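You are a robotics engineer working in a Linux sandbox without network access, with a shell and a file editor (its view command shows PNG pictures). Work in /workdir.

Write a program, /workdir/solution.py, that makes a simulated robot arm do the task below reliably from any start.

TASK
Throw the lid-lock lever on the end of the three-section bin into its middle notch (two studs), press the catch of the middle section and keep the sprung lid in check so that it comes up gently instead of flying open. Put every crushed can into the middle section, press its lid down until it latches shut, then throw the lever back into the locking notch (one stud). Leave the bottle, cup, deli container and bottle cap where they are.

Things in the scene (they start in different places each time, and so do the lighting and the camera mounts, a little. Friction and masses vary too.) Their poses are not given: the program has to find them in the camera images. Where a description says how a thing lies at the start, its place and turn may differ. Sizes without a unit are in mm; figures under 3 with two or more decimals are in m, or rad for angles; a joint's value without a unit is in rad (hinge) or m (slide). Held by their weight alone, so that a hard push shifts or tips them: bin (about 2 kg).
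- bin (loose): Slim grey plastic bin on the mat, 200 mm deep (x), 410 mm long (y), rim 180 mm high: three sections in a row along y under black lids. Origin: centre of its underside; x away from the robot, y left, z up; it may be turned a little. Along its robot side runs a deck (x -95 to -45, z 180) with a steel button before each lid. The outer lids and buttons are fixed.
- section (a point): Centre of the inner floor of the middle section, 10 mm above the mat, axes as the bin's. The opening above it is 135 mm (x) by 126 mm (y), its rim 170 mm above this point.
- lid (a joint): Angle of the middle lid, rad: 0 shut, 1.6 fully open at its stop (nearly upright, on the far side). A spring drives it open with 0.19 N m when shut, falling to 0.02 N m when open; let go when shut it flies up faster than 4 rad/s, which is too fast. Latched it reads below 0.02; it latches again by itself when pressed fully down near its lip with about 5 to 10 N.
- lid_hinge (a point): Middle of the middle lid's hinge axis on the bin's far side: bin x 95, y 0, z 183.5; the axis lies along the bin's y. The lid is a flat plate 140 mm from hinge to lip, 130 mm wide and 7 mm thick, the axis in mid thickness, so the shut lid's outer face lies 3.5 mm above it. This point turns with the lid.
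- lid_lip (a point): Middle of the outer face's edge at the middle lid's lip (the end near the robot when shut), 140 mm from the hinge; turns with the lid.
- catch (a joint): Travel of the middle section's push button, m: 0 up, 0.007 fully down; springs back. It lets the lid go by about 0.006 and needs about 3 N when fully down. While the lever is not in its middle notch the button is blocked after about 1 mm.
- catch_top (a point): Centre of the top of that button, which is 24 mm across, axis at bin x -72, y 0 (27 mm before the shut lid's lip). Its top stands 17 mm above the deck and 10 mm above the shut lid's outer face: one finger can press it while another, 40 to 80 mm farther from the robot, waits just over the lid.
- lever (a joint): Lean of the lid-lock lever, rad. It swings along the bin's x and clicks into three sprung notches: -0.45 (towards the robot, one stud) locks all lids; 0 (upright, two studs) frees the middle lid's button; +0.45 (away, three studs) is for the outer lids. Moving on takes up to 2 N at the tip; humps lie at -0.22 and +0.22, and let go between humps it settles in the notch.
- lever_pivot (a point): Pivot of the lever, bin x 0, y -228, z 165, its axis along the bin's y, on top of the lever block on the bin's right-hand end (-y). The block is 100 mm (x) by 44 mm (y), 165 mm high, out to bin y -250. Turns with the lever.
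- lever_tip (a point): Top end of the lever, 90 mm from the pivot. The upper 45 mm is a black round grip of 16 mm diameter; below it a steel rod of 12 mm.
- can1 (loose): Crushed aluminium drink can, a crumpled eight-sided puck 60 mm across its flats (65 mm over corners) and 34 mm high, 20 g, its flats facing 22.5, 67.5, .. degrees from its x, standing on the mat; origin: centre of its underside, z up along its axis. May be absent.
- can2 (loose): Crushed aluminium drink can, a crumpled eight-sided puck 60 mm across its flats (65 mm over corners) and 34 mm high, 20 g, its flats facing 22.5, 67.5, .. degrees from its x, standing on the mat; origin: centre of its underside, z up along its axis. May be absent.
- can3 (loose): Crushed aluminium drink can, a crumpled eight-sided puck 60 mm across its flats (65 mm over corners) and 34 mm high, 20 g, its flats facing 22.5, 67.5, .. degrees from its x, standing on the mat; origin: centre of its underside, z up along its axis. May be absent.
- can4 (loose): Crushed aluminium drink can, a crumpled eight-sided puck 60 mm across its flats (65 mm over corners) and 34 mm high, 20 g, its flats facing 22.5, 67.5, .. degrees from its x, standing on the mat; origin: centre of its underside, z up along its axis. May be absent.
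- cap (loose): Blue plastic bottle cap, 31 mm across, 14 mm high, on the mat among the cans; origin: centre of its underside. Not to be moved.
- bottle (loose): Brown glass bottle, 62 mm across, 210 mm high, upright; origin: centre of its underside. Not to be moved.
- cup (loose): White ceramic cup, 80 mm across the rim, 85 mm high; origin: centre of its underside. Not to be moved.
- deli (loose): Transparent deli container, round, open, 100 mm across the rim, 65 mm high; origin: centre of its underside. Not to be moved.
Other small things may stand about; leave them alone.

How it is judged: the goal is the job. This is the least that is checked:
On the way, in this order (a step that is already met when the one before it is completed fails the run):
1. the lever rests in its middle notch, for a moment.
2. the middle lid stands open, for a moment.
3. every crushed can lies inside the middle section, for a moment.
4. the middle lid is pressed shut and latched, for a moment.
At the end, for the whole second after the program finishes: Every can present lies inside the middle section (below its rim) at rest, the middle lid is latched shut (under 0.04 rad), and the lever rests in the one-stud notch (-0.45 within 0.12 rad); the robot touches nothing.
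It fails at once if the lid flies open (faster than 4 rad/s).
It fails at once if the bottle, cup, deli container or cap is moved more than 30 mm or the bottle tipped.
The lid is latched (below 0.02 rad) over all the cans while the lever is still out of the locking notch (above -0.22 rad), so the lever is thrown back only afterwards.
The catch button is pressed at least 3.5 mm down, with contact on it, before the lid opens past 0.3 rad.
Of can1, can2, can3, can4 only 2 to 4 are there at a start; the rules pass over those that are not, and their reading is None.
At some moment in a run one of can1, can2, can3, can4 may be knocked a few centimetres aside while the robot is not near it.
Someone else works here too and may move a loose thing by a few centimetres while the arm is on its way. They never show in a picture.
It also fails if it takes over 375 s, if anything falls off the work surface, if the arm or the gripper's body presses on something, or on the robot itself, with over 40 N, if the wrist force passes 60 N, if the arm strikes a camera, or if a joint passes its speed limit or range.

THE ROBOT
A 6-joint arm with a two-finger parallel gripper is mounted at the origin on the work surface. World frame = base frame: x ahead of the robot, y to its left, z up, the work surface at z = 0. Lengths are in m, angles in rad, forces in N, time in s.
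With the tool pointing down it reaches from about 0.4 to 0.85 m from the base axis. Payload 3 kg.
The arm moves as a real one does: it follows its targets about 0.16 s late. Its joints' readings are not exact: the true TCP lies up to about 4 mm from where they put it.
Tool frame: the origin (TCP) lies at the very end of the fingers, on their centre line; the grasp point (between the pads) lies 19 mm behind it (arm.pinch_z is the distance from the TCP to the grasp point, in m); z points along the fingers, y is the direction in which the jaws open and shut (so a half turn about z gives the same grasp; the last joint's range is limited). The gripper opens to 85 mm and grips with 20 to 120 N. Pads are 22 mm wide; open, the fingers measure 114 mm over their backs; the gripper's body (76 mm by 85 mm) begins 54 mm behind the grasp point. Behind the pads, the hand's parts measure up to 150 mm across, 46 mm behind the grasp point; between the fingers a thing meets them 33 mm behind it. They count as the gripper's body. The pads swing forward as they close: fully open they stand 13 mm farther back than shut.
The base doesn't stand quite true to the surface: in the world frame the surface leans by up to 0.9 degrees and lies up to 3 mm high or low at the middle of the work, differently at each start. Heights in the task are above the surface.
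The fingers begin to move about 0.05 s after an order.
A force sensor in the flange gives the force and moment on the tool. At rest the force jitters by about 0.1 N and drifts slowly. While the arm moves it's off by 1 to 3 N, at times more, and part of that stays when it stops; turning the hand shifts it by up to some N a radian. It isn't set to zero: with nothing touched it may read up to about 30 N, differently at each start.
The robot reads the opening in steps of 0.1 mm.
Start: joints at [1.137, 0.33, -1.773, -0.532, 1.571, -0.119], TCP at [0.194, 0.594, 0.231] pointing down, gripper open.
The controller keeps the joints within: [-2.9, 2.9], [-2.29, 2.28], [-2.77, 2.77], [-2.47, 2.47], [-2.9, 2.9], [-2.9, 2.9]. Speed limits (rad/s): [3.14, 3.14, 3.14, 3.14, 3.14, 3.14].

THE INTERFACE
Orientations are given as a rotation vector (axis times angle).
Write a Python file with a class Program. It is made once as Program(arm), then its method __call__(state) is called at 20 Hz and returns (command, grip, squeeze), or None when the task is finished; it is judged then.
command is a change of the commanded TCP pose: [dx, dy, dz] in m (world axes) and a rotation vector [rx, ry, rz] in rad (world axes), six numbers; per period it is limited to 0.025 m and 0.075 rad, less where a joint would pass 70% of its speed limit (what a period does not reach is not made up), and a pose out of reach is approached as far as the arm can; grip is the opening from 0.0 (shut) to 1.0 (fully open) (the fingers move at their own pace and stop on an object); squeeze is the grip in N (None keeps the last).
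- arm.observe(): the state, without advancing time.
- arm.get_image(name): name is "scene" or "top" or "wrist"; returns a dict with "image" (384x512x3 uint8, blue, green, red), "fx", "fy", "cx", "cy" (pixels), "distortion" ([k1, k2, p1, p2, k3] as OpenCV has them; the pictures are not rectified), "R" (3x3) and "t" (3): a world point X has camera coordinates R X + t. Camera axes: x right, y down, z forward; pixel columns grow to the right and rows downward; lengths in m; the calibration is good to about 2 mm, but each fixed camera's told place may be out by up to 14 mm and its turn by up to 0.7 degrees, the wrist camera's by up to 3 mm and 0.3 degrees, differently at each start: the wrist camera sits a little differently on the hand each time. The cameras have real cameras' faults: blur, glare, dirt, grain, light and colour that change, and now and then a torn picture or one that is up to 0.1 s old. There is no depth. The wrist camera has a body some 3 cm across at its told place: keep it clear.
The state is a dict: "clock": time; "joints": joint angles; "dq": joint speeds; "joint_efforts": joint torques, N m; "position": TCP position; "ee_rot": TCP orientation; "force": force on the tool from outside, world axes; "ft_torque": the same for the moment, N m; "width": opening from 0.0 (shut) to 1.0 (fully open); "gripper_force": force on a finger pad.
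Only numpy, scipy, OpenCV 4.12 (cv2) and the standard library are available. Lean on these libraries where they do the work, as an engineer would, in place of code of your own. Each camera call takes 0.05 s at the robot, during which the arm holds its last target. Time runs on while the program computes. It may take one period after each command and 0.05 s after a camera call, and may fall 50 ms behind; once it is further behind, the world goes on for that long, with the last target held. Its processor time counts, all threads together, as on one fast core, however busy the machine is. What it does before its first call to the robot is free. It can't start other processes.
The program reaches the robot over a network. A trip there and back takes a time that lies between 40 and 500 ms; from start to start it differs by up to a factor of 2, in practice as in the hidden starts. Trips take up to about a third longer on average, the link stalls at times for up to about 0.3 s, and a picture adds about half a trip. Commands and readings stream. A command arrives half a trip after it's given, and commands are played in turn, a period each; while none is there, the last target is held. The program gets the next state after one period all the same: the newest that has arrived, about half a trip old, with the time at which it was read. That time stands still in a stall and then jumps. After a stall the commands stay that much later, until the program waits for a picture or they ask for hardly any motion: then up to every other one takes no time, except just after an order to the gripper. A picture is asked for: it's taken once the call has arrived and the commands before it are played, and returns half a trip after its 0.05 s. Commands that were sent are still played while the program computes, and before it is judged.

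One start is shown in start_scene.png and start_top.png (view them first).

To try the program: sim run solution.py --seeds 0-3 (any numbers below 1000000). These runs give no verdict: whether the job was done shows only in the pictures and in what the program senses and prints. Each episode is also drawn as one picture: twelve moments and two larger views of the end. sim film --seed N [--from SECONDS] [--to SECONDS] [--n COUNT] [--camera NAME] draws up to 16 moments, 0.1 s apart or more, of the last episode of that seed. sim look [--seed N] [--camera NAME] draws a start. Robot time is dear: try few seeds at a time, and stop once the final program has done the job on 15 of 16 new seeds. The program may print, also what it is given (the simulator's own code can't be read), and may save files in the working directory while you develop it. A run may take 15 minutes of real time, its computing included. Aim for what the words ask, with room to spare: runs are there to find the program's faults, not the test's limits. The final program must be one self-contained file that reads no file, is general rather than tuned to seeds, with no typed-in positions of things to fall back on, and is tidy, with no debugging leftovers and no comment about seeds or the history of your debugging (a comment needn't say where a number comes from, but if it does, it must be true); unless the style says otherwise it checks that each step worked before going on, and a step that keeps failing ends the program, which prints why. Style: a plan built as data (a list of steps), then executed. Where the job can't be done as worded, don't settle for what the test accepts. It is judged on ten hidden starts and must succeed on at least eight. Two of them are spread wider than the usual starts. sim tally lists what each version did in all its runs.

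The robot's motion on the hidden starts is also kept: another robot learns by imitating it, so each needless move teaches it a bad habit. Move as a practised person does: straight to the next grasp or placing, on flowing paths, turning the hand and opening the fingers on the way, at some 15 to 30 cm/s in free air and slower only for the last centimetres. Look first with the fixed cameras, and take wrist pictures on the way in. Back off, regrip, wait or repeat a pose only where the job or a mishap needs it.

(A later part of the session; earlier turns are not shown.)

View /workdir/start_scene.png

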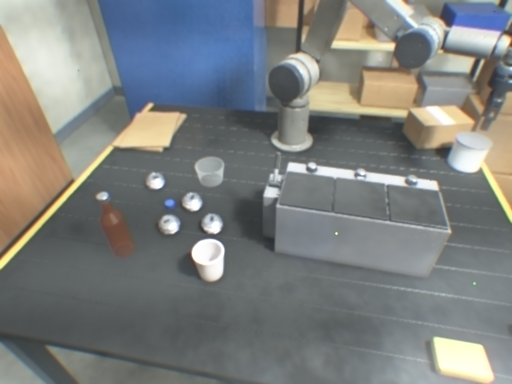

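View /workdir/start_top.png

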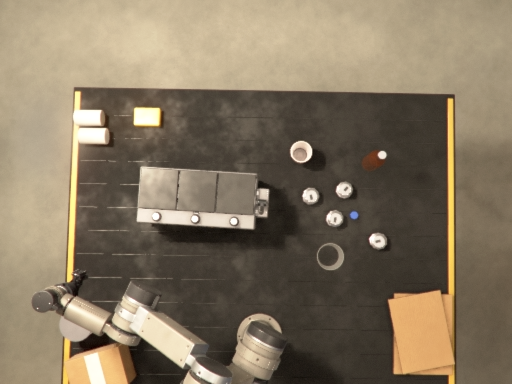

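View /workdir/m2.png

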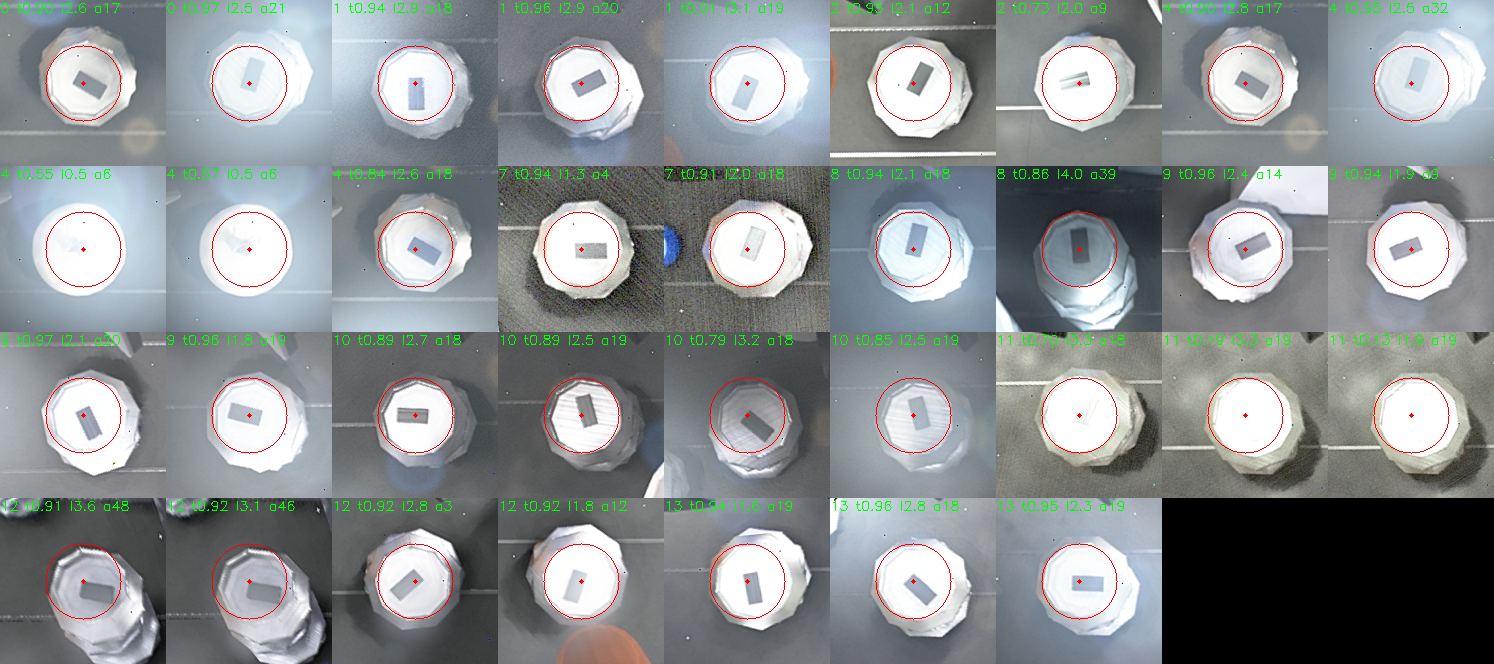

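```bash
cd /workdir && cat part1.py
```

```bash
cd /workdir && cat part2.py; cat devtail.py faults.py; cat checks.py
```

```text
"""Unlock a three-section bin, open its middle lid gently, put the crushed cans in, shut it and lock it.

The job is a list of steps (Program.make_plan) that Program.execute works through. Each step checks its
own result; one that fails is tried again, and one that keeps failing ends the program.
Lengths are in m, angles in rad, forces in N. A hand pose is [x, y, z, yaw, pitch, roll]: yaw is the
heading of the tool's x axis (the wrist camera's side), pitch leans the hand's body towards that side, and
roll lowers the finger on the tool's +y side.
"""
from dataclasses import dataclass, field

import cv2
import numpy as np
from scipy.ndimage import gaussian_filter1d, map_coordinates
from scipy.optimize import least_squares, linear_sum_assignment, minimize
from scipy.spatial.transform import Rotation

cv2.setNumThreads(1)

# The bin, in its own frame.
RIM_Z = 0.180
LID_Z = 0.187
HINGE = np.array([0.095, 0.0, 0.1835])
LID_LENGTH, LID_HALF_WIDTH, LID_HALF_THICKNESS, LID_STOP = 0.140, 0.065, 0.0035, 1.6
BUTTON = np.array([-0.072, 0.0, 0.197])
BUTTON_TRAVEL = 0.007
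SECTION_PITCH = 0.135
PIVOT = np.array([0.0, -0.228, 0.165])
LEVER_LENGTH, LEVER_RADIUS = 0.090, 0.008
LOCKED, FREE, IN_NOTCH = -0.45, 0.0, 0.09

# Radius and height of the things on the mat.
SIZES = {"can": (0.033, 0.034), "cup": (0.040, 0.085), "deli": (0.050, 0.065),
         "bottle": (0.031, 0.210), "cap": (0.016, 0.014), "other": (0.033, 0.065)}
CAN_HEIGHT = SIZES["can"][1]
TAB_SIZE = (0.020, 0.010)
MAY_BE_CAN, SURELY_CAN = 0.85, 1.3      # thresholds on can_likeness
TAB_SEEN, TAB_PLAIN = 0.65, 0.8         # thresholds on the tab's match in a wrist picture

# The arm and the hand.
MAX_GAP = 0.085
TIP_THICKNESS = 0.008
CAMERA_IN_TOOL = np.array([0.073, -0.017, -0.142])
WRIST_OFFSET = 0.074     # sideways distance of the hand from the plane of the arm
TOOL_LENGTH = 0.227      # from the TCP back to the wrist link
WRIST_LINK = 0.232       # from there to the end of the forearm
SHOULDER_Z = 0.2755
MOST_TWIST = 2.8         # of the last joint
SPANS = (0.16, 0.60)     # distances from shoulder to forearm's end that leave the elbow room to move

# How the job is done.
CAN_GAP, LID_GAP = 0.080, 0.046
SQUEEZE = 20.0
HELD_GAP = 0.045         # fingers that close further than this hold no can
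GRASP_Z = 0.0075         # TCP height when holding a standing can
GRASP_DEPTH = 0.014      # from the TCP back to the part of the pads that is put on the can's axis
HOVER = 0.075            # the last look at a can is taken this far short of the grasp
DROP_POINT = np.array([0.007, 0.0, 0.190])      # the can is in the opening, the fingers still above the lids
DROP_YAWS = (0.78, 2.50)                        # across the opening, with the camera clear of the lid
ACROSS = np.pi / 2                              # heading in the bin's frame that puts the jaws along its x
BUTTON_ROLL = 0.037      # halves the far finger's gap to the lid at the moment the catch lets go
LID_CONTACT = 0.118      # distance from the hinge at which a finger leads the lid
LEVER_CONTACT = 0.070    # distance from the pivot down to which the fingertips reach
TRAVEL_ROOM, TIGHT = 0.025, 0.012               # clearance kept on the way, and too little at a grasp
OUT_OF_REACH = 1e3       # cost of a grasp that the arm cannot take up

# Motion.
PERIOD = 0.05
TRAVEL_SPEED, NEAR_SPEED, CONTACT_SPEED, ACCELERATION = 0.28, 0.15, 0.06, 0.7
POSE_SCALE = np.array([1, 1, 1, 0.21, 0.21, 0.21])    # a radian of turning takes as long as 0.21 m of travel
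LID_SPEED = 0.11
SETTLE = 0.2             # the arm's lag, waited out before a wrist picture
BUMP_FORCE = 20.0


class StepFailed(Exception):
    """A step did not do what it should."""


def turn(angle):
    """Rotation matrix about z."""
    c, s = np.cos(angle), np.sin(angle)
    return np.array([[c, -s, 0.0], [s, c, 0.0], [0.0, 0.0, 1.0]])


def hand_pose(position, yaw, pitch=0.0, roll=0.0):
    return np.array([*position, yaw, pitch, roll])


def hand_rotation(pose):
    (cos_pitch, cos_roll), (sin_pitch, sin_roll) = np.cos(pose[4:]), np.sin(pose[4:])
    pitched = np.array([[cos_pitch, 0.0, -sin_pitch], [0.0, -1.0, 0.0], [-sin_pitch, 0.0, -cos_pitch]])
    rolled = np.array([[1.0, 0.0, 0.0], [0.0, cos_roll, -sin_roll], [0.0, sin_roll, cos_roll]])
    return turn(pose[3]) @ pitched @ rolled


def tip_setback(gap):
    """How far the fingertips stand behind the TCP at this opening."""
    return 0.013 * (gap / MAX_GAP) ** 2.5


@dataclass
class Frame:
    """An upright frame in the world."""
    origin: np.ndarray = field(default_factory=lambda: np.zeros(3))
    yaw: float = 0.0

    def to_world(self, points):
        return np.asarray(points) @ turn(self.yaw).T + self.origin

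    def to_local(self, points):
        return (np.asarray(points) - self.origin) @ turn(self.yaw)


@dataclass(eq=False)
class Thing:
    """Something that stands on the mat."""
    kind: str
    xy: np.ndarray
    likeness: float = 0.0    # to a can, as the top camera sees it


# ---------------------------------------------------------------- pictures

class Picture:
    """A camera picture with its calibration; for the wrist camera, with the hand masked out."""

    def __init__(self, shot, hand=None):
        self.colour = cv2.medianBlur(shot["image"], 3) if hand is not None else shot["image"]
        self.grey = cv2.cvtColor(self.colour, cv2.COLOR_BGR2GRAY).astype(np.float32)
        self.R, self.t = np.asarray(shot["R"]), np.asarray(shot["t"])
        self.focal = np.array([shot["fx"], shot["fy"]])
        self.centre = np.array([shot["cx"], shot["cy"]])
        self.distortion = np.asarray(shot["distortion"])
        self.clear = np.ones(self.grey.shape, np.uint8)
        self.clear[[0, 1, -2, -1], :] = self.clear[:, [0, 1, -2, -1]] = 0
        for corners in hand or []:
            cv2.fillConvexPoly(self.clear, cv2.convexHull(self.project(corners).astype(np.int32)), 0)

    @property
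    def eye(self):
        return -self.R.T @ self.t

    def pixel_size(self, point):
        return np.linalg.norm(point - self.eye) / self.focal[0]

    def correct(self, seen, true):
        """Move the calibration so that the frame seen in this picture falls on its true pose."""
        spin = turn(seen.yaw - true.yaw)
        self.t = self.t + self.R @ (seen.origin - spin @ true.origin)
        self.R = self.R @ spin

    def project(self, points):
        """Pixels of world points (cv2.projectPoints is too slow for whole grids)."""
        local = np.asarray(points) @ self.R.T + self.t
        depth = np.maximum(local[..., 2], 1e-3)
        x, y = np.clip(local[..., 0] / depth, -1.2, 1.2), np.clip(local[..., 1] / depth, -1.0, 1.0)
        k1, k2, p1, p2, k3 = self.distortion
        r2 = x * x + y * y
        gain = 1 + r2 * (k1 + r2 * (k2 + r2 * k3))
        u = x * gain + 2 * p1 * x * y + p2 * (r2 + 2 * x * x)
        v = y * gain + 2 * p2 * x * y + p1 * (r2 + 2 * y * y)
        return np.stack([u, v], -1) * self.focal + self.centre

    def sample(self, points):
        """Brightness at world points, and whether each is in clear view."""
        pixels = np.moveaxis(self.project(points), -1, 0)[::-1]
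        return (map_coordinates(self.grey, pixels, order=1, mode="nearest"),
                map_coordinates(self.clear, pixels, order=0) > 0)

    def at_height(self, point, z):
        """Where the line of sight through a point crosses height z."""
        ray = point - self.eye
        return self.eye + ray * (z - self.eye[2]) / ray[..., 2:]


class PlanView:
    """A picture resampled on a level grid; rows run along the frame's x, columns along its y."""

    def __init__(self, picture, frame, low, high, z, step):
        x, y = np.meshgrid(np.arange(low[0], high[0], step), np.arange(low[1], high[1], step), indexing="ij")
        self.step = step
        self.points = frame.to_world(np.stack([x, y, np.full_like(x, z)], -1))
        self.pixels = picture.project(self.points).astype(np.float32)
        self.grey = self.resample(picture.grey)
        self.clear = cv2.remap(picture.clear, self.pixels, None, cv2.INTER_NEAREST) > 0

    def resample(self, image):
        return cv2.remap(image, self.pixels, None, cv2.INTER_LINEAR, borderMode=cv2.BORDER_REPLICATE)

    def edges(self, blur):
        """Brightness gradient scaled to at most unit length, so that glare and shade hardly matter."""
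        slope = gradient(self.grey, blur / self.step)
        size = np.linalg.norm(slope, axis=2)
        floor = 2 * np.median(size[self.clear]) + 15.0 if self.clear.any() else 1.0
        return slope * (self.clear / np.hypot(size, floor))[..., None].astype(np.float32)


def gradient(image, sigma):
    smooth = cv2.GaussianBlur(image, (0, 0), sigma)
    return np.dstack([cv2.Sobel(smooth, cv2.CV_32F, 0, 1), cv2.Sobel(smooth, cv2.CV_32F, 1, 0)])


def correlate(image, kernel):
    """Correlation with a centred kernel, summed over the channels."""
    result = cv2.filter2D(image[..., 0], -1, kernel[..., 0], borderType=cv2.BORDER_CONSTANT)
    return result + cv2.filter2D(image[..., 1], -1, kernel[..., 1], borderType=cv2.BORDER_CONSTANT)


def peak(score):
    return np.unravel_index(np.argmax(score), score.shape)


# ---------------------------------------------------------------- finding the bin

def bin_outline():
    """Points on the bin's light-to-dark edges seen from above, the way to the light side, and their weights."""
    points, normals, weights = [], [], []

    def line(start, end, z, normal, weight=1.0):
        count = int(np.hypot(*np.subtract(end, start)) / 0.005)
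        for xy in np.linspace(start, end, count):
            points.append([*xy, z])
            normals.append([*normal, 0.0])
            weights.append(weight)

    def ring(y, radius, z, sign):
        for angle in np.linspace(0, 2 * np.pi, 24, endpoint=False):
            outward = np.array([np.cos(angle), np.sin(angle), 0.0])
            points.append(np.array([BUTTON[0], y, z]) + radius * outward)
            normals.append(sign * outward)
            weights.append(1.0)

    line((-0.094, -0.198), (-0.094, 0.198), RIM_Z, (1, 0))
    for side in (-1, 1):
        line((-0.0478, side * 0.015), (-0.0478, side * 0.198), RIM_Z + 0.002, (-1, 0), weight=0.4)  # shadows shift it
        line((0.100, side * 0.072), (0.100, side * 0.198), RIM_Z, (-1, 0))
        line((-0.090, side * 0.204), (-0.050, side * 0.204), RIM_Z, (0, -side))
        line((side * 0.049, -0.246), (side * 0.049, -0.212), PIVOT[2], (-side, 0))
        line((side * 0.020, -0.249), (side * 0.046, -0.249), PIVOT[2], (0, 1))
    for y in (-SECTION_PITCH, 0.0, SECTION_PITCH):
        ring(y, 0.017, RIM_Z + 0.002, 1)
        ring(y, 0.0115, BUTTON[2], -1)
    return np.array(points), np.array(normals), np.array(weights)


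OUTLINE, OUTLINE_NORMALS, OUTLINE_WEIGHTS = bin_outline()
CROSSWISE = np.abs(OUTLINE_NORMALS[:, 1]) > 0.4     # the few edges that fix the bin along its length


def search_bin(picture, guess, reach, swing, step):
    """Best match of the bin's outline within `reach` and `swing` of a guess."""
    half = np.array([0.11, 0.26]) + swing * np.array([0.26, 0.11])
    view = PlanView(picture, guess, -half - reach, half + reach, RIM_Z, step)
    edges = view.edges(blur=step)
    size = (2 * half / step).astype(int)
    level = OUTLINE[:, 2] < BUTTON[2]
    best, found = -np.inf, guess
    for yaw in np.arange(-swing, swing + 1e-6, 0.035):
        cells = np.round(((OUTLINE[level] @ turn(yaw).T)[:, :2] + half) / step).astype(int)
        template = np.zeros((*size, 2), np.float32)
        np.add.at(template, tuple(cells.T), (OUTLINE_NORMALS[level] @ turn(yaw).T)[:, :2])
        score = cv2.matchTemplate(edges, template, cv2.TM_CCORR)
        if score.max() > best:
            shift = np.array(peak(score)) * step - reach
            best, found = score.max(), Frame(guess.to_world([*shift, 0.0]), guess.yaw + yaw)
    return found


def fit_bin(picture, frame, fit_height):
    """Refine the bin's pose on its edges. Returns the pose and the share of the visible edges that fit."""
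    pixel = picture.pixel_size(frame.to_world([0, 0, RIM_Z]))
    start_z = frame.origin[2]
    for span in (max(0.007, 2.5 * pixel), max(0.0045, 2 * pixel), max(0.0035, 1.5 * pixel)):
        points, normals = frame.to_world(OUTLINE), OUTLINE_NORMALS @ turn(frame.yaw).T
        offsets = np.linspace(-span, span, 25)
        grey, clear = picture.sample(points[:, None] + offsets[:, None] * normals[:, None])
        slope = gaussian_filter1d(grey, 0.7 * pixel / (offsets[1] - offsets[0]), axis=1, order=1, mode="nearest")
        where, strength, clear = slope.argmax(1), slope.max(1), clear.all(1)
        if clear.sum() < 40:
            return frame, 0.0
        good = clear & (where > 0) & (where < 24) & (strength > 0.15 * np.median(strength[clear]))
        if good.sum() < 20:
            return frame, 0.0
        found = points[good] + offsets[where[good], None] * normals[good]
        # Each edge point fixes the plane through the camera and the edge's tangent.
        planes = np.cross(found - picture.eye, np.cross(normals[good], [0, 0, 1]))
        planes *= (OUTLINE_WEIGHTS[good] / np.linalg.norm(planes, axis=1))[:, None]

        def misfit(p):
            across = np.sum((Frame(p[:3], p[3]).to_world(OUTLINE[good]) - found) * planes, axis=1)
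            return np.append(across, (p[2] - start_z) * (0.05 if fit_height else 300.0))

        fit = least_squares(misfit, [*frame.origin, frame.yaw], loss="soft_l1", f_scale=max(0.0006, 0.4 * pixel),
                            x_scale=0.01)
        frame = Frame(fit.x[:3], fit.x[3])
    good[good] = np.abs(fit.fun[:-1]) < max(0.0018, 0.8 * pixel)
    return frame, min(good[edges].sum() / max(clear[edges].sum(), 12) for edges in (CROSSWISE, ~CROSSWISE))


def slide_bin(picture, frame, reach):
    """Slide the bin along its length to where its buttons and ends fit best."""
    step = max(0.0012, 0.8 * picture.pixel_size(frame.to_world([0, 0, RIM_Z])))
    shifts = np.arange(-reach, reach, 0.001)[:, None] * [0, 1, 0]
    points = OUTLINE[CROSSWISE] + shifts[:, None]
    light, clear = picture.sample(frame.to_world(points + step * OUTLINE_NORMALS[CROSSWISE]))
    dark, _ = picture.sample(frame.to_world(points - step * OUTLINE_NORMALS[CROSSWISE]))
    score = np.sum(clear * np.tanh((light - dark) / 30), axis=1)
    return Frame(frame.to_world(shifts[np.argmax(score)]), frame.yaw)


def track_bin(picture, guess, fit_height=False):
    """The bin's pose near a guess, and how well it fits; the guess is tried first, as the bin seldom moves."""
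    kept = fit_bin(picture, guess, fit_height)
    if kept[1] > 0.7:
        return kept
    frame = search_bin(picture, guess, reach=0.07, swing=0.14, step=max(0.003, 1.4 * picture.pixel_size(guess.origin)))
    frame, _ = fit_bin(picture, frame, fit_height)
    frame.origin = frame.to_world([0, frame.to_local(guess.origin)[1], 0])
    moved = fit_bin(picture, slide_bin(picture, frame, reach=0.07), fit_height)
    return moved if moved[1] > kept[1] + 0.05 else kept
< truncated lines 321-417 >
....mean(np.abs(basis @ circle - edge)) + (face - grey[:, radii < 0.012].min()) / contrast


def survey(picture, bin_frame):
    """The things on the mat within the arm's reach, from the top camera."""
    view = PlanView(picture, Frame(), (0.18, -0.70), (0.96, 0.60), CAN_HEIGHT, 0.0035)
    edges = view.edges(blur=0.003)
    x, y = view.points[..., 0], view.points[..., 1]
    on_bin = np.abs(bin_frame.to_local(picture.at_height(view.points, RIM_Z)))
    free = view.clear & (np.hypot(x, y) > 0.28) & (np.hypot(x, y) < 0.95)
    free &= (on_bin[..., 0] > 0.100) | (on_bin[..., 1] > 0.205)
    free &= (on_bin[..., 0] > 0.050) | (on_bin[..., 1] > 0.250)
    things = []

    def take(kind, score, least, z):
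        cell = peak(score * free)
        if score[cell] < least:
            return False
        things.append(Thing(kind, picture.at_height(view.points[cell], z)[:2]))
        free[np.hypot(x - x[cell], y - y[cell]) < SIZES[kind][0] + 0.015] = False
        return True

    blue, green, red = cv2.split(view.resample(picture.colour).astype(np.float32))
    take("bottle", spot_score(red - 1.5 * green + 0.5 * blue, 0.03 / view.step), 4.0, 0.08)
    take("cap", spot_score(blue - red, 0.015 / view.step), 15.0, SIZES["cap"][1])
    take("cup", disc_score(view, edges, 0.043), 0.8, SIZES["cup"][1])
    take("deli", disc_score(view, edges, 0.055) - 0.5 * disc_score(view, edges, 0.046), 0.5, SIZES["deli"][1])
    discs = np.maximum(disc_score(view, edges, 0.028), disc_score(view, edges, 0.032))
    while take("other", discs, 0.8, CAN_HEIGHT / 2):
        things[-1].likeness = can_likeness(picture, things[-1].xy)
        if things[-1].likeness > MAY_BE_CAN:
            things[-1].kind = "can"
    return things


def find_can(picture, xy, taken):
    """The can-sized disc near xy but not at a taken place: its centre, its tab's heading and the tab's match."""
    view = PlanView(picture, Frame(np.array([*xy, 0.0])), (-0.11, -0.11), (0.11, 0.11), CAN_HEIGHT / 2, 0.0015)
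    edges = view.edges(blur=0.0015)
    stretch = 0.010 * (xy - picture.eye[:2]) / picture.eye[2]     # a slanting view draws the can's sides out
    score = sum(disc_score(view, edges, radius, stretch) for radius in (0.029, 0.031, 0.033)) / 3
    offset = np.linalg.norm(view.points[..., :2] - xy, axis=2)
    allowed = offset < 0.07
    for other in taken:
        allowed &= np.linalg.norm(view.points[..., :2] - other, axis=2) > 0.025
    cell = peak(score * allowed)
    if score[cell] < 0.25:
        return None
    centre = view.points[cell][:2]

    face = PlanView(picture, Frame(np.array([*centre, 0.0])), (-0.027, -0.027), (0.027, 0.027), CAN_HEIGHT, 0.00075)
    cells = np.arange(-18, 19) * face.step
    x, y = np.meshgrid(cells, cells, indexing="ij")
    headings = np.linspace(0, np.pi, 36, endpoint=False)
    matches = []
    for heading in headings:
        along, across = x * np.cos(heading) + y * np.sin(heading), y * np.cos(heading) - x * np.sin(heading)
        outside = np.maximum(np.abs(along) - TAB_SIZE[0] / 2, np.abs(across) - TAB_SIZE[1] / 2)
        template = np.clip(outside / 0.001, -1, 1).astype(np.float32)
        matches.append(cv2.matchTemplate(face.grey, template, cv2.TM_CCOEFF_NORMED).max())
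    return centre, headings[np.argmax(matches)], max(matches)


# ---------------------------------------------------------------- keeping clear

def box_corners(x, y, z):
    return np.array([[a, b, c] for a in x for b in y for c in z])


def finger_parts(gap):
    """Corners of the convex parts of both fingers, in the tool frame."""
    tip, face = -tip_setback(gap), gap / 2
    pad = box_corners((-0.011, 0.011), (face, face + TIP_THICKNESS), (tip, tip - 0.038))
    back = box_corners((-0.011, 0.011), (face, face + 0.0145), (tip - 0.018, tip - 0.038))
    link = np.vstack([box_corners((-0.014, 0.014), (face, face + 0.020), (tip - 0.038,)),
                      box_corners((-0.020, 0.020), (face - 0.004, face + 0.033), (-0.065,))])
    knuckle = np.vstack([link[4:], box_corners((-0.020, 0.020), (0.0, 0.068), (-0.110,))])
    return [part * [1, side, 1] for side in (-1, 1) for part in (pad, back, link, knuckle)]


def hand_silhouette(gap, position, rotation):
    """Convex parts, in the world, that cover what the hand hides from the wrist camera."""
    palm = box_corners((-0.020, 0.020), (-0.075, 0.075), (-0.084, -0.110))
    parts = [np.clip(part, (-0.011, -1, -1), (0.011, 1, 1)) for part in finger_parts(gap)] + [palm]
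    margin = box_corners(*[(-0.002, 0.002)] * 3)
    return [(part[:, None] + margin).reshape(-1, 3) @ rotation.T + position for part in parts]


def hand_balls(holding):
    """Balls (x, y, z, radius) in the tool frame that make up the open hand, its camera and the can it may hold."""
    angles = np.linspace(0, 2 * np.pi, 12, endpoint=False)

    def ring(radius, z):
        return np.column_stack([radius * np.cos(angles), radius * np.sin(angles), np.full(12, z)])

    parts = finger_parts(CAN_GAP)
    parts += [(part[:4] + part[4:]) / 2 for part in parts] + [ring(0.043, -0.073), ring(0.043, -0.095)]
    points = np.unique(np.vstack(parts), axis=0)
    body = [(0.0, 0.0, -back, 0.045) for back in np.arange(0.115, 0.29, 0.02)]
    if holding:
        body.append((0.0, 0.0, -0.012, 0.037))
    return np.vstack([np.column_stack([points, np.zeros(len(points))]), body, [*CAMERA_IN_TOOL, 0.027]])


def arm_posture(pose):
    """The base joint's angle, and both ends of the wrist link, for a hand pose."""
    fingers = hand_rotation(pose)[:, 2]
    wrist = pose[:3] - TOOL_LENGTH * fingers
    base = np.arctan2(wrist[1], wrist[0]) - np.arcsin(WRIST_OFFSET / np.hypot(*wrist[:2]))
    link = np.array([-fingers[2] * np.cos(base), -fingers[2] * np.sin(base), fingers @ turn(base)[:, 0]])
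    return base, wrist, wrist - WRIST_LINK * link / np.linalg.norm(link)


def arm_span(pose):
    base, _, forearm_end = arm_posture(pose)
    return np.hypot(forearm_end @ turn(base)[:, 0], forearm_end[2] - SHOULDER_Z)


def wrist_twist(pose):
    """How far the last joint is from the middle of its range."""
    base, wrist, forearm_end = arm_posture(pose)
    twist = np.arccos(np.clip(hand_rotation(pose)[:, 0] @ (wrist - forearm_end) / WRIST_LINK, -1, 1))
    return twist if abs(pose[3] - base) < np.pi else 2 * np.pi - twist


def reach_lean(pose):
    """A rotation that leans the hand back towards the base where the elbow would have to stretch out."""
    sideways = turn(arm_posture(pose)[0])[:, 1]
    return Rotation.from_rotvec(-1.9 * max(0.0, arm_span(pose) - SPANS[1]) * sideways).as_matrix()


# Balls along the wrist link and the joint at its root: share of the way to the root, offset to the left, radius.
WRIST_BALLS = np.array([(share, 0.0, 0.040) for share in np.linspace(0, 1, 11)]
                       + [(1.0, aside, 0.048) for aside in np.linspace(-0.12, 0.0, 6)])


def wrist_centres(pose):
    base, wrist, forearm_end = arm_posture(pose)
    return wrist + WRIST_BALLS[:, :2] @ [forearm_end - wrist, turn(base)[:, 1]]


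class Obstacles:
    """The bin as boxes and the things on the mat as cylinders, all displaced by a level offset."""

    BOXES = np.array([
        ((-0.100, 0.063, 0), (0.100, 0.205, LID_Z)),                                        # left section
        ((-0.100, -0.205, 0), (0.100, -0.063, LID_Z)),                                      # right section
        ((-0.100, -0.205, 0), (-0.045, 0.205, RIM_Z)),                                      # deck
        ((-0.085, -0.150, 0), (-0.059, 0.150, BUTTON[2])),                                  # buttons
        ((0.090, -LID_HALF_WIDTH, 0), (0.103, LID_HALF_WIDTH, HINGE[2] + LID_LENGTH)),      # far wall and open lid
        ((-0.050, -0.250, 0), (0.050, -0.205, 0.175)),                                      # lever block
        ((-0.008, -0.236, 0), (0.008, -0.220, PIVOT[2] + LEVER_LENGTH)),                    # upright lever
    ], np.float32)

    def __init__(self, bin_frame, things, offset=(0.0, 0.0)):
        self.frame, self.things = bin_frame, things
        self.offset = np.append(offset, 0.0)

    def clearance(self, poses, balls):
        """Least distance of the hand and wrist from any obstacle, for each pose."""
        rotations = np.array([hand_rotation(pose).T for pose in poses])
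        points = np.hstack([balls[:, :3] @ rotations + poses[:, None, :3], [wrist_centres(pose) for pose in poses]])
        points -= self.offset
        local = np.moveaxis(self.frame.to_local(points), -1, 0).astype(np.float32)
        x, y, z = np.moveaxis(points, -1, 0).astype(np.float32)
        least = np.full(x.shape, np.inf, np.float32)

        def add(*outside):
            distance = np.sqrt(sum(np.maximum(d, 0) ** 2 for d in outside))
            np.minimum(least, distance + np.minimum(np.maximum.reduce(outside), 0), out=least)

        for low, high in self.BOXES:
            add(*[np.maximum(low[i] - local[i], local[i] - high[i]) for i in range(3)])
        for thing in self.things:
            radius, height = SIZES[thing.kind]
            add(np.hypot(x - float(thing.xy[0]), y - float(thing.xy[1])) - radius, z - height)
        return np.min(least - np.append(balls[:, 3], WRIST_BALLS[:, 2]), axis=1)


def backed_off(pose, distance):
    """The pose moved back along the fingers."""
    return np.append(pose[:3] - distance * hand_rotation(pose)[:, 2], pose[3:])


def raised(pose, z):
    return np.array([*pose[:2], z, *pose[3:]])


def grasp_pose(xy, yaw, pitch, roll=0.0, shift=0.0):
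    """A grasp on the can at xy, shifted along the pads, with the lowest corner of the pads clear of the mat."""
    z = GRASP_Z + GRASP_DEPTH * np.cos(pitch) + 0.011 * abs(np.sin(pitch)) + 0.025 * abs(roll)
    return backed_off(hand_pose([*xy, z] + shift * turn(yaw)[:, 0], yaw, pitch, roll), -GRASP_DEPTH)


def choose_grasp(xy, yaws, obstacles, cost_of_yaw, most_twist):
    """The grasp on a can that keeps the arm clear with the least turning and leaning, and the room it leaves."""
    balls = hand_balls(holding=False)

    def effort(option):
        return cost_of_yaw(option[0]) + np.abs(option[1:]) @ [3, 8, 100]

    def judge(option):
        way_in = np.array([backed_off(grasp_pose(xy, *option), back) for back in (0.0, 0.035, HOVER)])
        spans = [arm_span(pose) for pose in way_in]
        strain = max(0.0, SPANS[0] - min(spans), (max(spans) - SPANS[1]) / 3)
        if strain > 0.015 or wrist_twist(way_in[0]) > most_twist:
            return OUT_OF_REACH, 0.0
        room = obstacles.clearance(way_in, balls).min()
        return effort(option) + 200 * strain + 250 * max(0.0, 0.018 - room) + 500 * max(0.0, 0.008 - room), room

    options = [(yaw, pitch, 0.0, 0.0) for yaw in yaws for pitch in (0.0, -0.2, 0.2, -0.4, 0.4, -0.6, 0.6)]
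    ranked = []
    for option in sorted(options, key=effort):
        if ranked and effort(option) > min(ranked)[0]:
            break
        ranked.append((*judge(option), option))
    cost, room, option = min(ranked)
    if cost >= OUT_OF_REACH:
        raise StepFailed("the can is out of reach")
    if room < TIGHT:
        for _, _, start in sorted(ranked)[:3]:
            fit = minimize(lambda option: judge(option)[0], start, method="Nelder-Mead",
                           bounds=[(None, None), (-0.7, 0.7), (-0.1, 0.1), (-0.006, 0.006)],
                           options={"maxfev": 70, "initial_simplex": start + np.eye(5, 4) * [0.15, 0.1, 0.08, 0.004]})
            ranked.append((*judge(fit.x), tuple(fit.x)))
        _, room, option = min(ranked)
    return grasp_pose(xy, *option), room


# ---------------------------------------------------------------- paths

def path_length(poses):
    """Distance along a row of poses, with turning counted in."""
    return np.append(0.0, np.cumsum(np.linalg.norm(np.diff(poses, axis=0) * POSE_SCALE, axis=1)))


def round_path(corners, blend):
    """Closely spaced poses along straight legs whose corners are rounded over up to `blend`."""
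    corners = np.asarray(corners, float)
    legs = np.maximum(np.diff(path_length(corners)), 1e-9)
    usable = legs / 2
    usable[[0, -1]] = legs[[0, -1]]
    u = np.linspace(0, 1, 24)[:, None]
    pieces = [corners[:1]]
    for i in range(1, len(corners) - 1):
        before = corners[i] + (corners[i - 1] - corners[i]) * min(blend, usable[i - 1]) / legs[i - 1]
        after = corners[i] + (corners[i + 1] - corners[i]) * min(blend, usable[i]) / legs[i]
        pieces.append((1 - u) ** 2 * before + 2 * u * (1 - u) * corners[i] + u ** 2 * after)
    path = np.vstack(pieces + [corners[-1:]])
    along = path_length(path)
    return resample(path, along, np.linspace(0, along[-1], max(int(along[-1] / 0.002), 8)))


def resample(poses, at, wanted):
    return np.column_stack([np.interp(wanted, at, column) for column in poses.T])


def time_path(path, speed, endings=()):
    """One pose per period along a path, from rest to rest; each ending (length, speed) slows its last part."""
    along = path_length(path)
    if along[-1] < 1e-4:
        return path[-1:]
    step = along[-1] / (len(path) - 1)
    bend = np.linalg.norm(np.gradient(np.gradient(path * POSE_SCALE, step, axis=0), step, axis=0), axis=1)
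    limit = np.minimum(speed, np.sqrt(ACCELERATION / (gaussian_filter1d(bend, 1.0) + 1e-6)))
    for length, slow in endings:
        limit = np.where(along > along[-1] - length, np.minimum(limit, slow), limit)
    limit[[0, -1]] = 0.0
    speeds = np.sqrt(np.min(limit ** 2 + 2 * ACCELERATION * np.abs(along[:, None] - along), axis=1))
    times = np.append(0.0, np.cumsum(2 * np.diff(along) / (speeds[1:] + speeds[:-1])))
    poses = resample(path, times, np.linspace(0, times[-1], int(np.ceil(times[-1] / PERIOD)) + 1))
    padded = np.vstack([poses[:1], poses, poses[-1:], poses[-1:]])
    return (padded[:-2] + 2 * padded[1:-1] + padded[2:]) / 4


def plan_route(start, goal, obstacles, balls):
    """The shortest arch from one pose to another that keeps clear: up, across and down."""
    def levels(z):
        return sorted({max(z + 0.02, level) for level in (0.15, 0.21, 0.26, 0.29, 0.32, 0.36, 0.40)})

    arches = [np.array([start, raised(start, up), raised(goal, down), goal])
              for up in levels(start[2]) for down in levels(goal[2])]
    ends = obstacles.clearance(np.array([start, goal]), balls)
    best, least_shortfall = None, np.inf
    for corners in sorted(arches, key=lambda corners: path_length(corners)[-1]):
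        path = round_path(corners, blend=0.12)
        poses = path[::8]
        wanted = np.minimum(TRAVEL_ROOM, np.minimum(
            ends[0] + 0.15 * np.linalg.norm(poses[:, :2] - start[:2], axis=1),
            ends[1] + 0.15 * np.linalg.norm(poses[:, :2] - goal[:2], axis=1)) - 0.003)
        shortfall = np.max(wanted - obstacles.clearance(poses, balls))
        if shortfall <= 0:
            return path
        if shortfall < least_shortfall:
            best, least_shortfall = path, shortfall
    return best
```

```text


# ---------------------------------------------------------------- the job

@dataclass
class Step:
    name: str
    action: object              # a generator function that yields one hand pose per period
    arguments: tuple = ()
    while_true: object = None   # if given, the step is repeated as long as this holds
    tries: int = 3


class Program:
    def __init__(self, arm):
        self.arm = arm
        self.state = self.pose = self.rotation = self.rest_force = self.job = None
        self.gap = MAX_GAP
        self.bin = None
        self.bin_from_top = None    # as the top camera first saw it
        self.top_error = None       # the bin as the top camera saw it, and as it truly stood
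        self.things = []
        self.offset = np.zeros(2)   # from where things are seen from above to where the hand finds them
        self.lever = None           # its lean, when known
        self.lid = "shut"           # or "open", or "held" down by the fingers
        self.holding = False
        self.cans_put = self.cans_at_start = 0

    def make_plan(self):
        return [
            Step("find the bin and the cans", self.look_over_table),
            Step("throw the lever into the middle notch", self.throw_lever, (FREE,)),
            Step("let the lid up gently", self.open_lid),
            Step("put a can into the middle section", self.put_can, while_true=self.cans, tries=4),
            Step("press the lid shut", self.shut_lid),
            Step("throw the lever into the locking notch", self.throw_lever, (LOCKED,)),
        ]

    def execute(self, plan):
        for step in plan:
            failures = 0
            while step.while_true is None or step.while_true():
                try:
                    yield from step.action(*step.arguments)
                except StepFailed as reason:
                    failures += 1
                    if failures == step.tries:
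                        print(f"Giving up: could not {step.name}: {reason}")
                        return
                    print(f"Trying again to {step.name}: {reason}")
                    continue
                if step.while_true is None:
                    break
                failures = 0
        print(f"{self.cans_put} cans are in, the lid is latched and the lever is in its locking notch.")
        if self.cans_put < self.cans_at_start:
            print(f"But {self.cans_at_start} cans were seen at the start; the rest could not be found again.")

    def __call__(self, state):
        self.state = state
        if self.job is None:
            self.job = self.execute(self.make_plan())
        pose = next(self.job, None)
        if pose is None:
            return None
        rotation = reach_lean(pose) @ hand_rotation(pose)
        command = np.append(pose[:3] - self.pose[:3], Rotation.from_matrix(rotation @ self.rotation.T).as_rotvec())
        self.pose, self.rotation = np.array(pose), rotation
        return command, self.gap / MAX_GAP, SQUEEZE

    # ---- moving and feeling

    def take_up_pose(self):
        """Take the resting arm's reading as the pose from which commands count."""
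        state = self.arm.observe()
        self.rotation = Rotation.from_rotvec(state["ee_rot"]).as_matrix()
        self.pose = hand_pose(state["position"], np.arctan2(self.rotation[1, 0], self.rotation[0, 0]))

    def measured_gap(self):
        return self.state["width"] * MAX_GAP

    def at_bin(self, point, yaw=ACROSS, roll=0.0):
        return hand_pose(self.bin.to_world(point), self.bin.yaw + yaw, roll=roll)

    def around(self, can):
        """The obstacles that the hand meets at this can."""
        return Obstacles(self.bin, [thing for thing in self.things if thing is not can], self.offset)

    def route(self, goal):
        return plan_route(self.pose, goal, Obstacles(self.bin, self.things), hand_balls(self.holding))

    def wait(self, seconds):
        for _ in range(round(seconds / PERIOD)):
            yield self.pose

    def follow(self, path, speed, endings=(), in_contact=0.0):
        """Run along a path, watching for the loss of a held can and, after `in_contact` seconds, for bumps."""
        poses = time_path(path, speed, endings)
        for i, pose in enumerate(poses):
            if i * PERIOD >= in_contact and np.linalg.norm(self.state["force"] - self.rest_force) > BUMP_FORCE:
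                yield from self.retrace(poses[:i + 1])
                raise StepFailed("the hand bumped into something")
            if self.holding and self.measured_gap() < HELD_GAP:
                self.holding = False
                raise StepFailed("the can is not in the hand")
            yield pose

    def move(self, corners, speed, blend=0.03, **options):
        yield from self.follow(round_path([self.pose, *corners], blend), speed, **options)

    def retrace(self, poses):
        """Go back along the poses just passed to a little before where the hand was stopped."""
        hit = np.argmin(np.linalg.norm(poses[:, :3] - self.state["position"], axis=1))
        along = path_length(poses)
        goal = poses[np.searchsorted(along, along[hit] - 0.03)]
        yield from time_path(round_path([self.pose, poses[hit], goal], 0.01), TRAVEL_SPEED)
        yield from self.wait(1.0)

    def press(self, stages, depth):
        """Go on down through the stages (force to reach, lead), by `depth` at most.

        Readings come late, so the target may only lead the last known position by so much: that
        bounds the overshoot whatever the delay. The first readings still stem from the approach.
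        """
        lowest, early = self.pose[2] - depth, []
        for force, lead in stages:
            while len(early) < 4 or self.state["force"][2] - np.median(early) < force:
                if len(early) < 4:
                    early.append(self.state["force"][2])
                if self.pose[2] < lowest:
                    raise StepFailed("the hand met nothing to press on")
                slack = lead - (self.state["position"][2] - self.pose[2])
                yield raised(self.pose, self.pose[2] - np.clip(slack, 0.001 * PERIOD, 2.5 * lead * PERIOD))

    # ---- looking

    def picture(self, camera):
        shot = self.arm.get_image(camera)
        self.state = self.arm.observe()
        self.rest_force = np.array(self.state["force"])
        if camera != "wrist":
            return Picture(shot)
        rotation = Rotation.from_rotvec(self.state["ee_rot"]).as_matrix()
        return Picture(shot, hand_silhouette(self.measured_gap(), self.state["position"], rotation))

    def look_at_bin(self, fit_height=False):
        """Measure the bin's pose with the wrist camera; returns the picture. Its height needs both rims in view."""
        yield from self.wait(SETTLE)
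        for _ in range(3):
            picture = self.picture("wrist")
            frame, share = track_bin(picture, self.bin, fit_height)
            if share > 0.5 and abs(frame.origin[2]) < 0.02:
                self.bin = frame
                return picture
        raise StepFailed("the wrist camera does not make out the bin")

    def look_at_lever(self):
        for _ in range(2):
            lean, evidence = lever_lean((yield from self.look_at_bin(fit_height=True)), self.bin)
            if evidence > 0.5:
                self.lever = lean
                return
        raise StepFailed("the wrist camera does not make out the lever")

    def look_from_top(self):
        """See whether the bin has been moved; returns the picture. The first call measures the camera's error."""
        for _ in range(3):
            picture = self.picture("top")
            if self.top_error:
                picture.correct(*self.top_error)
            frame, share = track_bin(picture, self.bin if self.top_error else self.bin_from_top)
            if share > 0.35:
                break
        else:
            raise StepFailed("the top camera does not make out the bin")
        if not self.top_error:
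            self.top_error = (frame, self.bin)
            picture.correct(*self.top_error)
            for thing in self.things:
                thing.xy = self.bin.to_world(frame.to_local([*thing.xy, 0.0]))[:2]
        elif np.linalg.norm(frame.to_world(OUTLINE) - self.bin.to_world(OUTLINE), axis=1).max() > 0.008:
            self.bin = frame
        return picture

    def update_things(self, picture):
        """Match a new survey with the known things; those that the arm hides stay as they were."""
        seen = survey(picture, self.bin)
        discs = {"can", "other"}
        distances = np.full((len(self.things), len(seen)), 0.08)
        for (i, j), far in np.ndenumerate(distances):
            old, new = self.things[i], seen[j]
            if old.kind == new.kind or {old.kind, new.kind} == discs:
                distances[i, j] = min(np.linalg.norm(old.xy - new.xy), far)
        matched = {j: i for i, j in zip(*linear_sum_assignment(distances)) if distances[i, j] < 0.08}
        for j, new in enumerate(seen):
            if j in matched:
                self.things[matched[j]].xy = new.xy
            elif new.kind in discs or all(old.kind != new.kind for old in self.things):
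                # With the arm in the picture, only the wrist camera may vouch for a newcomer.
                self.things.append(Thing(new.kind, new.xy))

    def cans(self):
        return [thing for thing in self.things if thing.kind == "can"]

    # ---- the steps

    def look_over_table(self):
        picture = self.picture("top")
        middle_of_reach = Frame(np.array([0.6, 0.0, 0.0]))
        frame = search_bin(picture, middle_of_reach, reach=np.array([0.28, 0.55]), swing=0.56, step=0.007)
        self.bin, share = fit_bin(picture, frame, fit_height=False)
        if share < 0.4:
            raise StepFailed("the top camera does not make out the bin")
        self.bin_from_top, self.things = self.bin, survey(picture, self.bin)
        if not self.cans():
            raise StepFailed("the top camera shows no can")
        self.cans_at_start = sum(can.likeness > SURELY_CAN for can in self.cans())
        self.take_up_pose()
        yield self.pose

    def over_lever(self, x):
        return self.at_bin([x, PIVOT[1] + 0.013, PIVOT[2] + LEVER_LENGTH + 0.030])

    def throw_lever(self, notch):
        """Put a finger either side of the lever and push it over with one of them."""
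        self.gap = LID_GAP
        if self.lever is None:
            yield from self.move([raised(self.pose, self.pose[2] + 0.05), self.over_lever(-0.025)], TRAVEL_SPEED, 0.3)
            yield from self.look_at_lever()
        if abs(self.lever - notch) < IN_NOTCH:
            return
        direction = np.sign(notch - self.lever)

        def beside(x, lean, y=PIVOT[1]):
            """The fingertips rise at least as fast as the lever's tip does, so that the pad does not jam on it."""
            height = LEVER_CONTACT * np.cos(lean) + direction * 2 * LEVER_RADIUS * np.sin(lean)
            return self.at_bin([x, y, PIVOT[2] + height - tip_setback(LID_GAP)])

        start, end = self.lever, notch - 0.04 * direction
        start_x = 0.85 * LEVER_LENGTH * np.sin(start)
        contact = LEVER_CONTACT if end * direction > 0 else LEVER_LENGTH
        end_x = contact * np.sin(end) + direction * (LID_GAP / 2 - LEVER_RADIUS * np.cos(end))
        corners = [beside(start_x, start), beside(0.4 * start_x + 0.6 * end_x, end), beside(end_x, end)]
        if self.bin.to_local(self.pose[:3])[1] > PIVOT[1] + 0.1:
            corners.insert(0, beside(start_x, start, PIVOT[1] + 0.08))
        push = abs(end_x - start_x)
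        self.lever = None
        yield from self.move(corners, TRAVEL_SPEED, blend=0.01,
                             endings=[(push + 0.04, NEAR_SPEED), (push, CONTACT_SPEED)])
        yield from self.move([self.over_lever(end_x - 0.004 * direction)], NEAR_SPEED)
        yield from self.look_at_lever()
        if abs(self.lever - notch) >= IN_NOTCH:
            raise StepFailed("the lever is not in its notch")

    def on_lid(self, angle, ahead, gap, radius=LID_CONTACT, y=0.0):
        """The hand pose that puts the fingertip edge that is `ahead` of the TCP on the lid's outer face."""
        return self.at_bin(lid_point(angle, radius, y) - [ahead, 0, tip_setback(gap)])

    def over_button(self, height):
        """The hand pose with the near fingertip this far above the button."""
        aside = (LID_GAP + TIP_THICKNESS) / 2
        return self.at_bin(BUTTON + [aside, 0, height - tip_setback(LID_GAP) - aside * BUTTON_ROLL], roll=BUTTON_ROLL)

    def open_lid(self):
        """Press the button with the near finger, then lead the lid up to its stop with the far one."""
        if self.lid == "shut":
            yield from self.throw_lever(FREE)
            yield from self.move([self.over_button(0.05), self.over_button(0.012)], TRAVEL_SPEED, blend=0.1,
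                                 endings=[(0.015, 0.1)])
            yield from self.look_at_bin()
            yield from self.move([self.over_button(0.009), self.over_button(0.001)], CONTACT_SPEED, blend=0.004)
            # The freed lid against the far finger brings the force over 3 N just before the button's hard stop.
            yield from self.press([(3.0, 0.0026), (6.5, 0.0008)], depth=BUTTON_TRAVEL + 0.014)
            arc = [self.on_lid(angle, LID_GAP / 2, LID_GAP) for angle in np.linspace(0.15, LID_STOP + 0.1, 12)]
            viewpoint = self.at_bin([0.05, -0.05, HINGE[2] + LID_LENGTH + 0.022])
            yield from self.move([*arc, raised(arc[-1], viewpoint[2]), viewpoint], LID_SPEED, blend=0.015,
                                 in_contact=np.inf)
            self.lid = "open"
        picture = yield from self.look_at_bin()
        if open_evidence(picture, self.bin) < 0.35:
            self.lid, self.lever = "shut", None
            raise StepFailed("the lid stayed shut")
        self.update_things(self.look_from_top())

    def drop_pose(self, from_yaw):
        """Where a can is let go, with the heading that needs the least turning."""
        poses = [self.at_bin(DROP_POINT, yaw) for yaw in DROP_YAWS]
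        poses = [pose for pose in poses if wrist_twist(pose) < MOST_TWIST]
        return min(poses, key=lambda pose: abs(pose[3] - from_yaw))

    def next_grasp(self):
        """The nearest can that has room around it, or else the one with the most, and its grasp."""
        drop_yaws = [self.drop_pose(yaw)[3] for yaw in (-np.pi, np.pi)]

        def turning(yaw):
            return abs(yaw - self.pose[3]) + min(abs(yaw - drop_yaw) for drop_yaw in drop_yaws)

        yaws = self.pose[3] + np.pi / 12 * np.arange(-20, 16)
        options = []
        for can in sorted(self.cans(), key=lambda c: (c.likeness < SURELY_CAN, np.linalg.norm(c.xy - self.pose[:2]))):
            options.append((can, *choose_grasp(can.xy + self.offset, yaws, self.around(can), turning,
                                               MOST_TWIST - np.pi / 8)))
            if options[-1][2] > TIGHT:
                break
        return max(options, key=lambda option: option[2])[:2]

    def put_can(self):
        if not self.holding:
            self.gap = CAN_GAP
            can, grasp = self.next_grasp()
            yield from self.follow(self.route(backed_off(grasp, HOVER)), TRAVEL_SPEED)
            tab_heading = yield from self.look_at_can(can)
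            if tab_heading is None:
                return
            yield from self.grasp_can(can, tab_heading)
        try:
            yield from self.follow(self.route(self.drop_pose(self.pose[3])), TRAVEL_SPEED, [(0.025, 0.1)],
                                   in_contact=1.2)
        except StepFailed:
            yield from self.look_again()
            raise
        picture = self.look_from_top()
        drop = self.drop_pose(self.pose[3])
        if np.linalg.norm(drop[:2] - self.pose[:2]) > 0.005:
            yield from self.move([drop], CONTACT_SPEED)
            yield from self.wait(SETTLE)
        if self.measured_gap() < HELD_GAP:
            self.holding = False
            self.update_things(picture)
            raise StepFailed("the can is not in the hand")
        self.gap, self.holding = CAN_GAP, False
        self.cans_put += 1
        yield from self.wait(0.1)
        self.update_things(picture)

    def look_again(self):
        """After a mishap, get the arm out of the top camera's way and take stock."""
        if not self.holding:
            self.gap = CAN_GAP
        yield from self.follow(self.route(backed_off(self.drop_pose(self.pose[3]), 0.12)), TRAVEL_SPEED)
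        self.update_things(self.look_from_top())

    def look_at_can(self, can):
        """Measure the can from close by and return its tab's heading, or None if it is no can after all."""
        for first_look in (True, False):
            yield from self.wait(SETTLE)
            picture = self.picture("wrist")
            taken = [thing.xy + self.offset for thing in self.things if thing is not can]
            found = find_can(picture, can.xy + self.offset, taken)
            if found is None:
                continue
            centre, tab_heading, tab_match = found
            shift = centre - can.xy - self.offset
            was_moved = np.linalg.norm(shift) > 0.014
            if was_moved:
                can.xy = can.xy + shift
            else:
                self.offset = self.offset + shift
            ragged = can_likeness(picture, centre) > SURELY_CAN
            if tab_match > (TAB_SEEN if ragged else TAB_PLAIN):
                return tab_heading
            if first_look and was_moved:
                yield from self.follow(self.route(self.pose + hand_pose([*shift, 0.0], 0.0)), NEAR_SPEED)
        if found is None:
            self.things.remove(can)
            yield from self.look_again()
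            raise StepFailed("the can is not where it was seen")
        if sum([ragged, tab_match > TAB_SEEN, can.likeness > SURELY_CAN]) >= 2:
            return tab_heading
        can.kind = "other"
        return None

    def grasp_can(self, can, tab_heading):
        """Close on the can, on two of its flats if there is room; the tab lies along the can's x axis."""
        flats = tab_heading + np.pi / 8 + np.pi / 4 * np.arange(-9, 5)

        def cost_of_yaw(yaw):
            return 3 * abs(yaw - self.pose[3]) + 4 * np.abs(flats - yaw).min()

        obstacles = self.around(can)
        grasp, room = choose_grasp(can.xy + self.offset, [*flats, self.pose[3]], obstacles, cost_of_yaw, MOST_TWIST)
        path = round_path([self.pose, backed_off(grasp, 0.04), grasp], blend=0.03)
        if obstacles.clearance(path[::4], hand_balls(False)).min() < min(room, 0.008) - 0.003:
            path = plan_route(self.pose, grasp, obstacles, hand_balls(False))
        yield from self.follow(path, NEAR_SPEED, endings=[(0.02, CONTACT_SPEED)])
        self.gap = 0.0
        yield from self.wait(0.3)
        self.things.remove(can)
        self.holding = True

    def shut_lid(self):
        """Draw the lid down with the shut fingers, press it home near its lip and see that it stays."""
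        self.gap = 0.0
        corners = [self.on_lid(angle, -TIP_THICKNESS, 0.0) for angle in np.linspace(LID_STOP, 0.02, 12)]
        if self.lid == "open":
            behind = self.at_bin(lid_point(LID_STOP, LID_CONTACT) + [TIP_THICKNESS + 0.028, 0, 0])
            clear_z = self.bin.origin[2] + HINGE[2] + LID_LENGTH + 0.025
            corners = [raised(self.pose, clear_z), raised(behind, clear_z), behind, *corners]
        else:
            corners = corners[-1:]
        yield from self.move(corners, TRAVEL_SPEED, blend=0.07,
                             endings=[(LID_STOP * LID_CONTACT + 0.015, LID_SPEED), (0.015, CONTACT_SPEED)])
        self.lid = "held"
        yield from self.press([(9.0, 0.005)], depth=0.025)
        # Look from nearer the hinge, on the way to the lever; an unlatched lid rises as far as the fingers and no more.
        viewpoint = self.on_lid(0.35, -TIP_THICKNESS, 0.0, radius=0.070, y=-0.030)
        yield from self.move([raised(self.pose, self.pose[2] + 0.018), viewpoint], LID_SPEED, in_contact=np.inf)
        picture = yield from self.look_at_bin()
        if lip_evidence(picture, self.bin, 0.0) < lip_evidence(picture, self.bin, 0.35):
            raise StepFailed("the lid came up again")
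        self.lid = "shut"


import pickle as _pk, os as _os, time as _tm, traceback as _tb
_Base = Program
class _L:
    def __init__(s,f,t): s.f=f; s.t=t
    def append(s,x): s.f.write(_pk.dumps((s.t,x)))
class _Arm:
    def __init__(s, arm, own): s.a=arm; s.own=own; s.pinch_z=arm.pinch_z
    def observe(s): return s.a.observe()
    def get_image(s, n):
        p=s.a.get_image(n); o=s.own
        o._pics.append(dict(p,name=n,st=dict(s.a.observe()),bin=None if o.bin is None else (o.bin.origin.copy(),o.bin.yaw),where=o._where(),things=[(t.kind,t.xy.copy(),t.likeness) for t in o.things]))
        return p
class Program(_Base):
    def __init__(s, arm):
        s._k=len([f for f in _os.listdir('/workdir/data') if f.startswith('r_')]); s._f=open(f'/workdir/data/r_{s._k}.pkl','wb',buffering=0); print('log',s._k); s._log=_L(s._f,0); s._pics=_L(s._f,1); super().__init__(_Arm(arm,s))
    def _where(s):
        import sys
        f=sys._getframe(); n=[]
        while f: n.append(f.f_code.co_name); f=f.f_back
        return [x for x in n if hasattr(_Base,x) and x not in('picture','execute','__call__')]
    def __call__(s, st):
        t=_tm.process_time()
        try: r=super().__call__(st)
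        except Exception: print(_tb.format_exc()); r=None
        g=s.job; n=[]
        while g is not None and hasattr(g,'gi_yieldfrom'): n.append(g.__name__); g=g.gi_yieldfrom
        s._log.append((dict(st),s.pose.copy(),s.gap,'/'.join(n[1:]),s.rest_force.copy(),_tm.process_time()-t))
        return r

_Dev = Program
class Program(_Dev):
    done=set()
    def once(s,k):
        if k in s.done: return False
        s.done.add(k); return True
    def move(s, corners, speed, blend=0.03, **o):
        if blend==0.01 and s.once('lever'):
            corners=[corners[0],corners[0]+(corners[1]-corners[0])*.35]
        yield from super().move(corners,speed,blend,**o)
    def press(s, stages, depth):
        if s.once(len(stages)):
            if len(stages)==2: yield from s.move([s.over_button(.005)],.05)
            return
        yield from super().press(stages,depth)
    def on_lid(s, angle, ahead, gap, radius=LID_CONTACT):
        if gap==0 and 1 not in s.done: angle=max(angle,.14)
        return super().on_lid(angle,ahead,gap,radius)
    def grasp_can(s, can, th):
        if s.once('grasp'):
            s.gap=0; yield from s.wait(.3); s.things.remove(can); s.holding=True; return
        yield from super().grasp_can(can,th)
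    def look_over_table(s):
        yield from super().look_over_table()
        for t in s.things:
            if t.kind=='other': t.kind='can'; t.likeness=1.0
_cg=choose_grasp
def choose_grasp(xy,yaws,ob,cost):
    g,r=_cg(xy,yaws,ob,cost)
    if xy[1]<-.15: g=g.copy(); g[4]=.22
    return g,r
from show import *
np.set_printoptions(precision=2)
for k in sys.argv[1:]:
    log,pics=load(k);print('run',k,'T %.1f'%log[-1][0]['clock'])
    for sh in pics:
        p=pic(sh);w=sh['where'];t=sh['st']['clock']
        if w[0]=='look_at_bin':
            f0=Frame(*sh['bin']);h=w[1]=='look_at_lever';q0=fit_bin(p,f0,h)[1];f,q=track_bin(p,f0,h)
            o='  %.1f %s q %.2f %.2f d %s %.2f z %.1f'%(t,w[1],q0,q,((f.origin-f0.origin)*1000).round(1),np.degrees(f.yaw-f0.yaw),f.origin[2]*1000)
            if w[1]=='look_at_lever': print(o,'lever %.2f ev %.2f'%lever_lean(p,f))
            if w[1]=='open_lid': print(o,'open %.2f'%open_evidence(p,f),'null %.2f'%open_evidence(p,Frame(f.to_world([0,-.135,0]),f.yaw)))
            if w[1]=='shut_lid': print(o,'lip %.2f %.2f'%(lip_evidence(p,f,0),lip_evidence(p,f,.35)))
        elif w[0]=='look_from_top':
            f0=Frame(*sh['bin']);f,q=track_bin(p,f0,False);print('  %.1f top q %.2f'%(t,q),((f.origin-f0.origin)*1000).round(1),'%.2f'%np.degrees(f.yaw-f0.yaw))
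        elif sh['name']=='wrist':
            th=[Thing(*x) for x in sh['things']];c=min(th,key=lambda x:np.linalg.norm(x.xy-sh['st']['position'][:2]));r=find_can(p,c.xy,[x.xy for x in th if x is not c])
            print('  %.1f can'%t,c.kind,'top like %.2f'%c.likeness,None if r is None else (((r[0]-c.xy)*1000).round(1),'tab %.2f like %.2f'%(r[2],can_likeness(p,r[0]))))
    for nm in ('open_lid/press','shut_lid/press','throw_lever','put_can'):
        L=[i for i,l in enumerate(log) if l[3].startswith(nm)]
        if L:
            J=range(L[0],min(L[-1]+16,len(log))) if 'press' in nm else L
            print('  ',nm,'n',len(L),'Fmax %.1f'%max(np.linalg.norm(log[i][0]['force']-log[i][4]) for i in J),'travel %.1f'%((log[L[0]][1][2]-log[L[-1]][1][2])*1000),end=';')
    print('\n   widths',['%.1f'%(a[0]['width']*85) for a,b in zip(log,log[1:]) if a[2]==0 and b[2]>.07])
```

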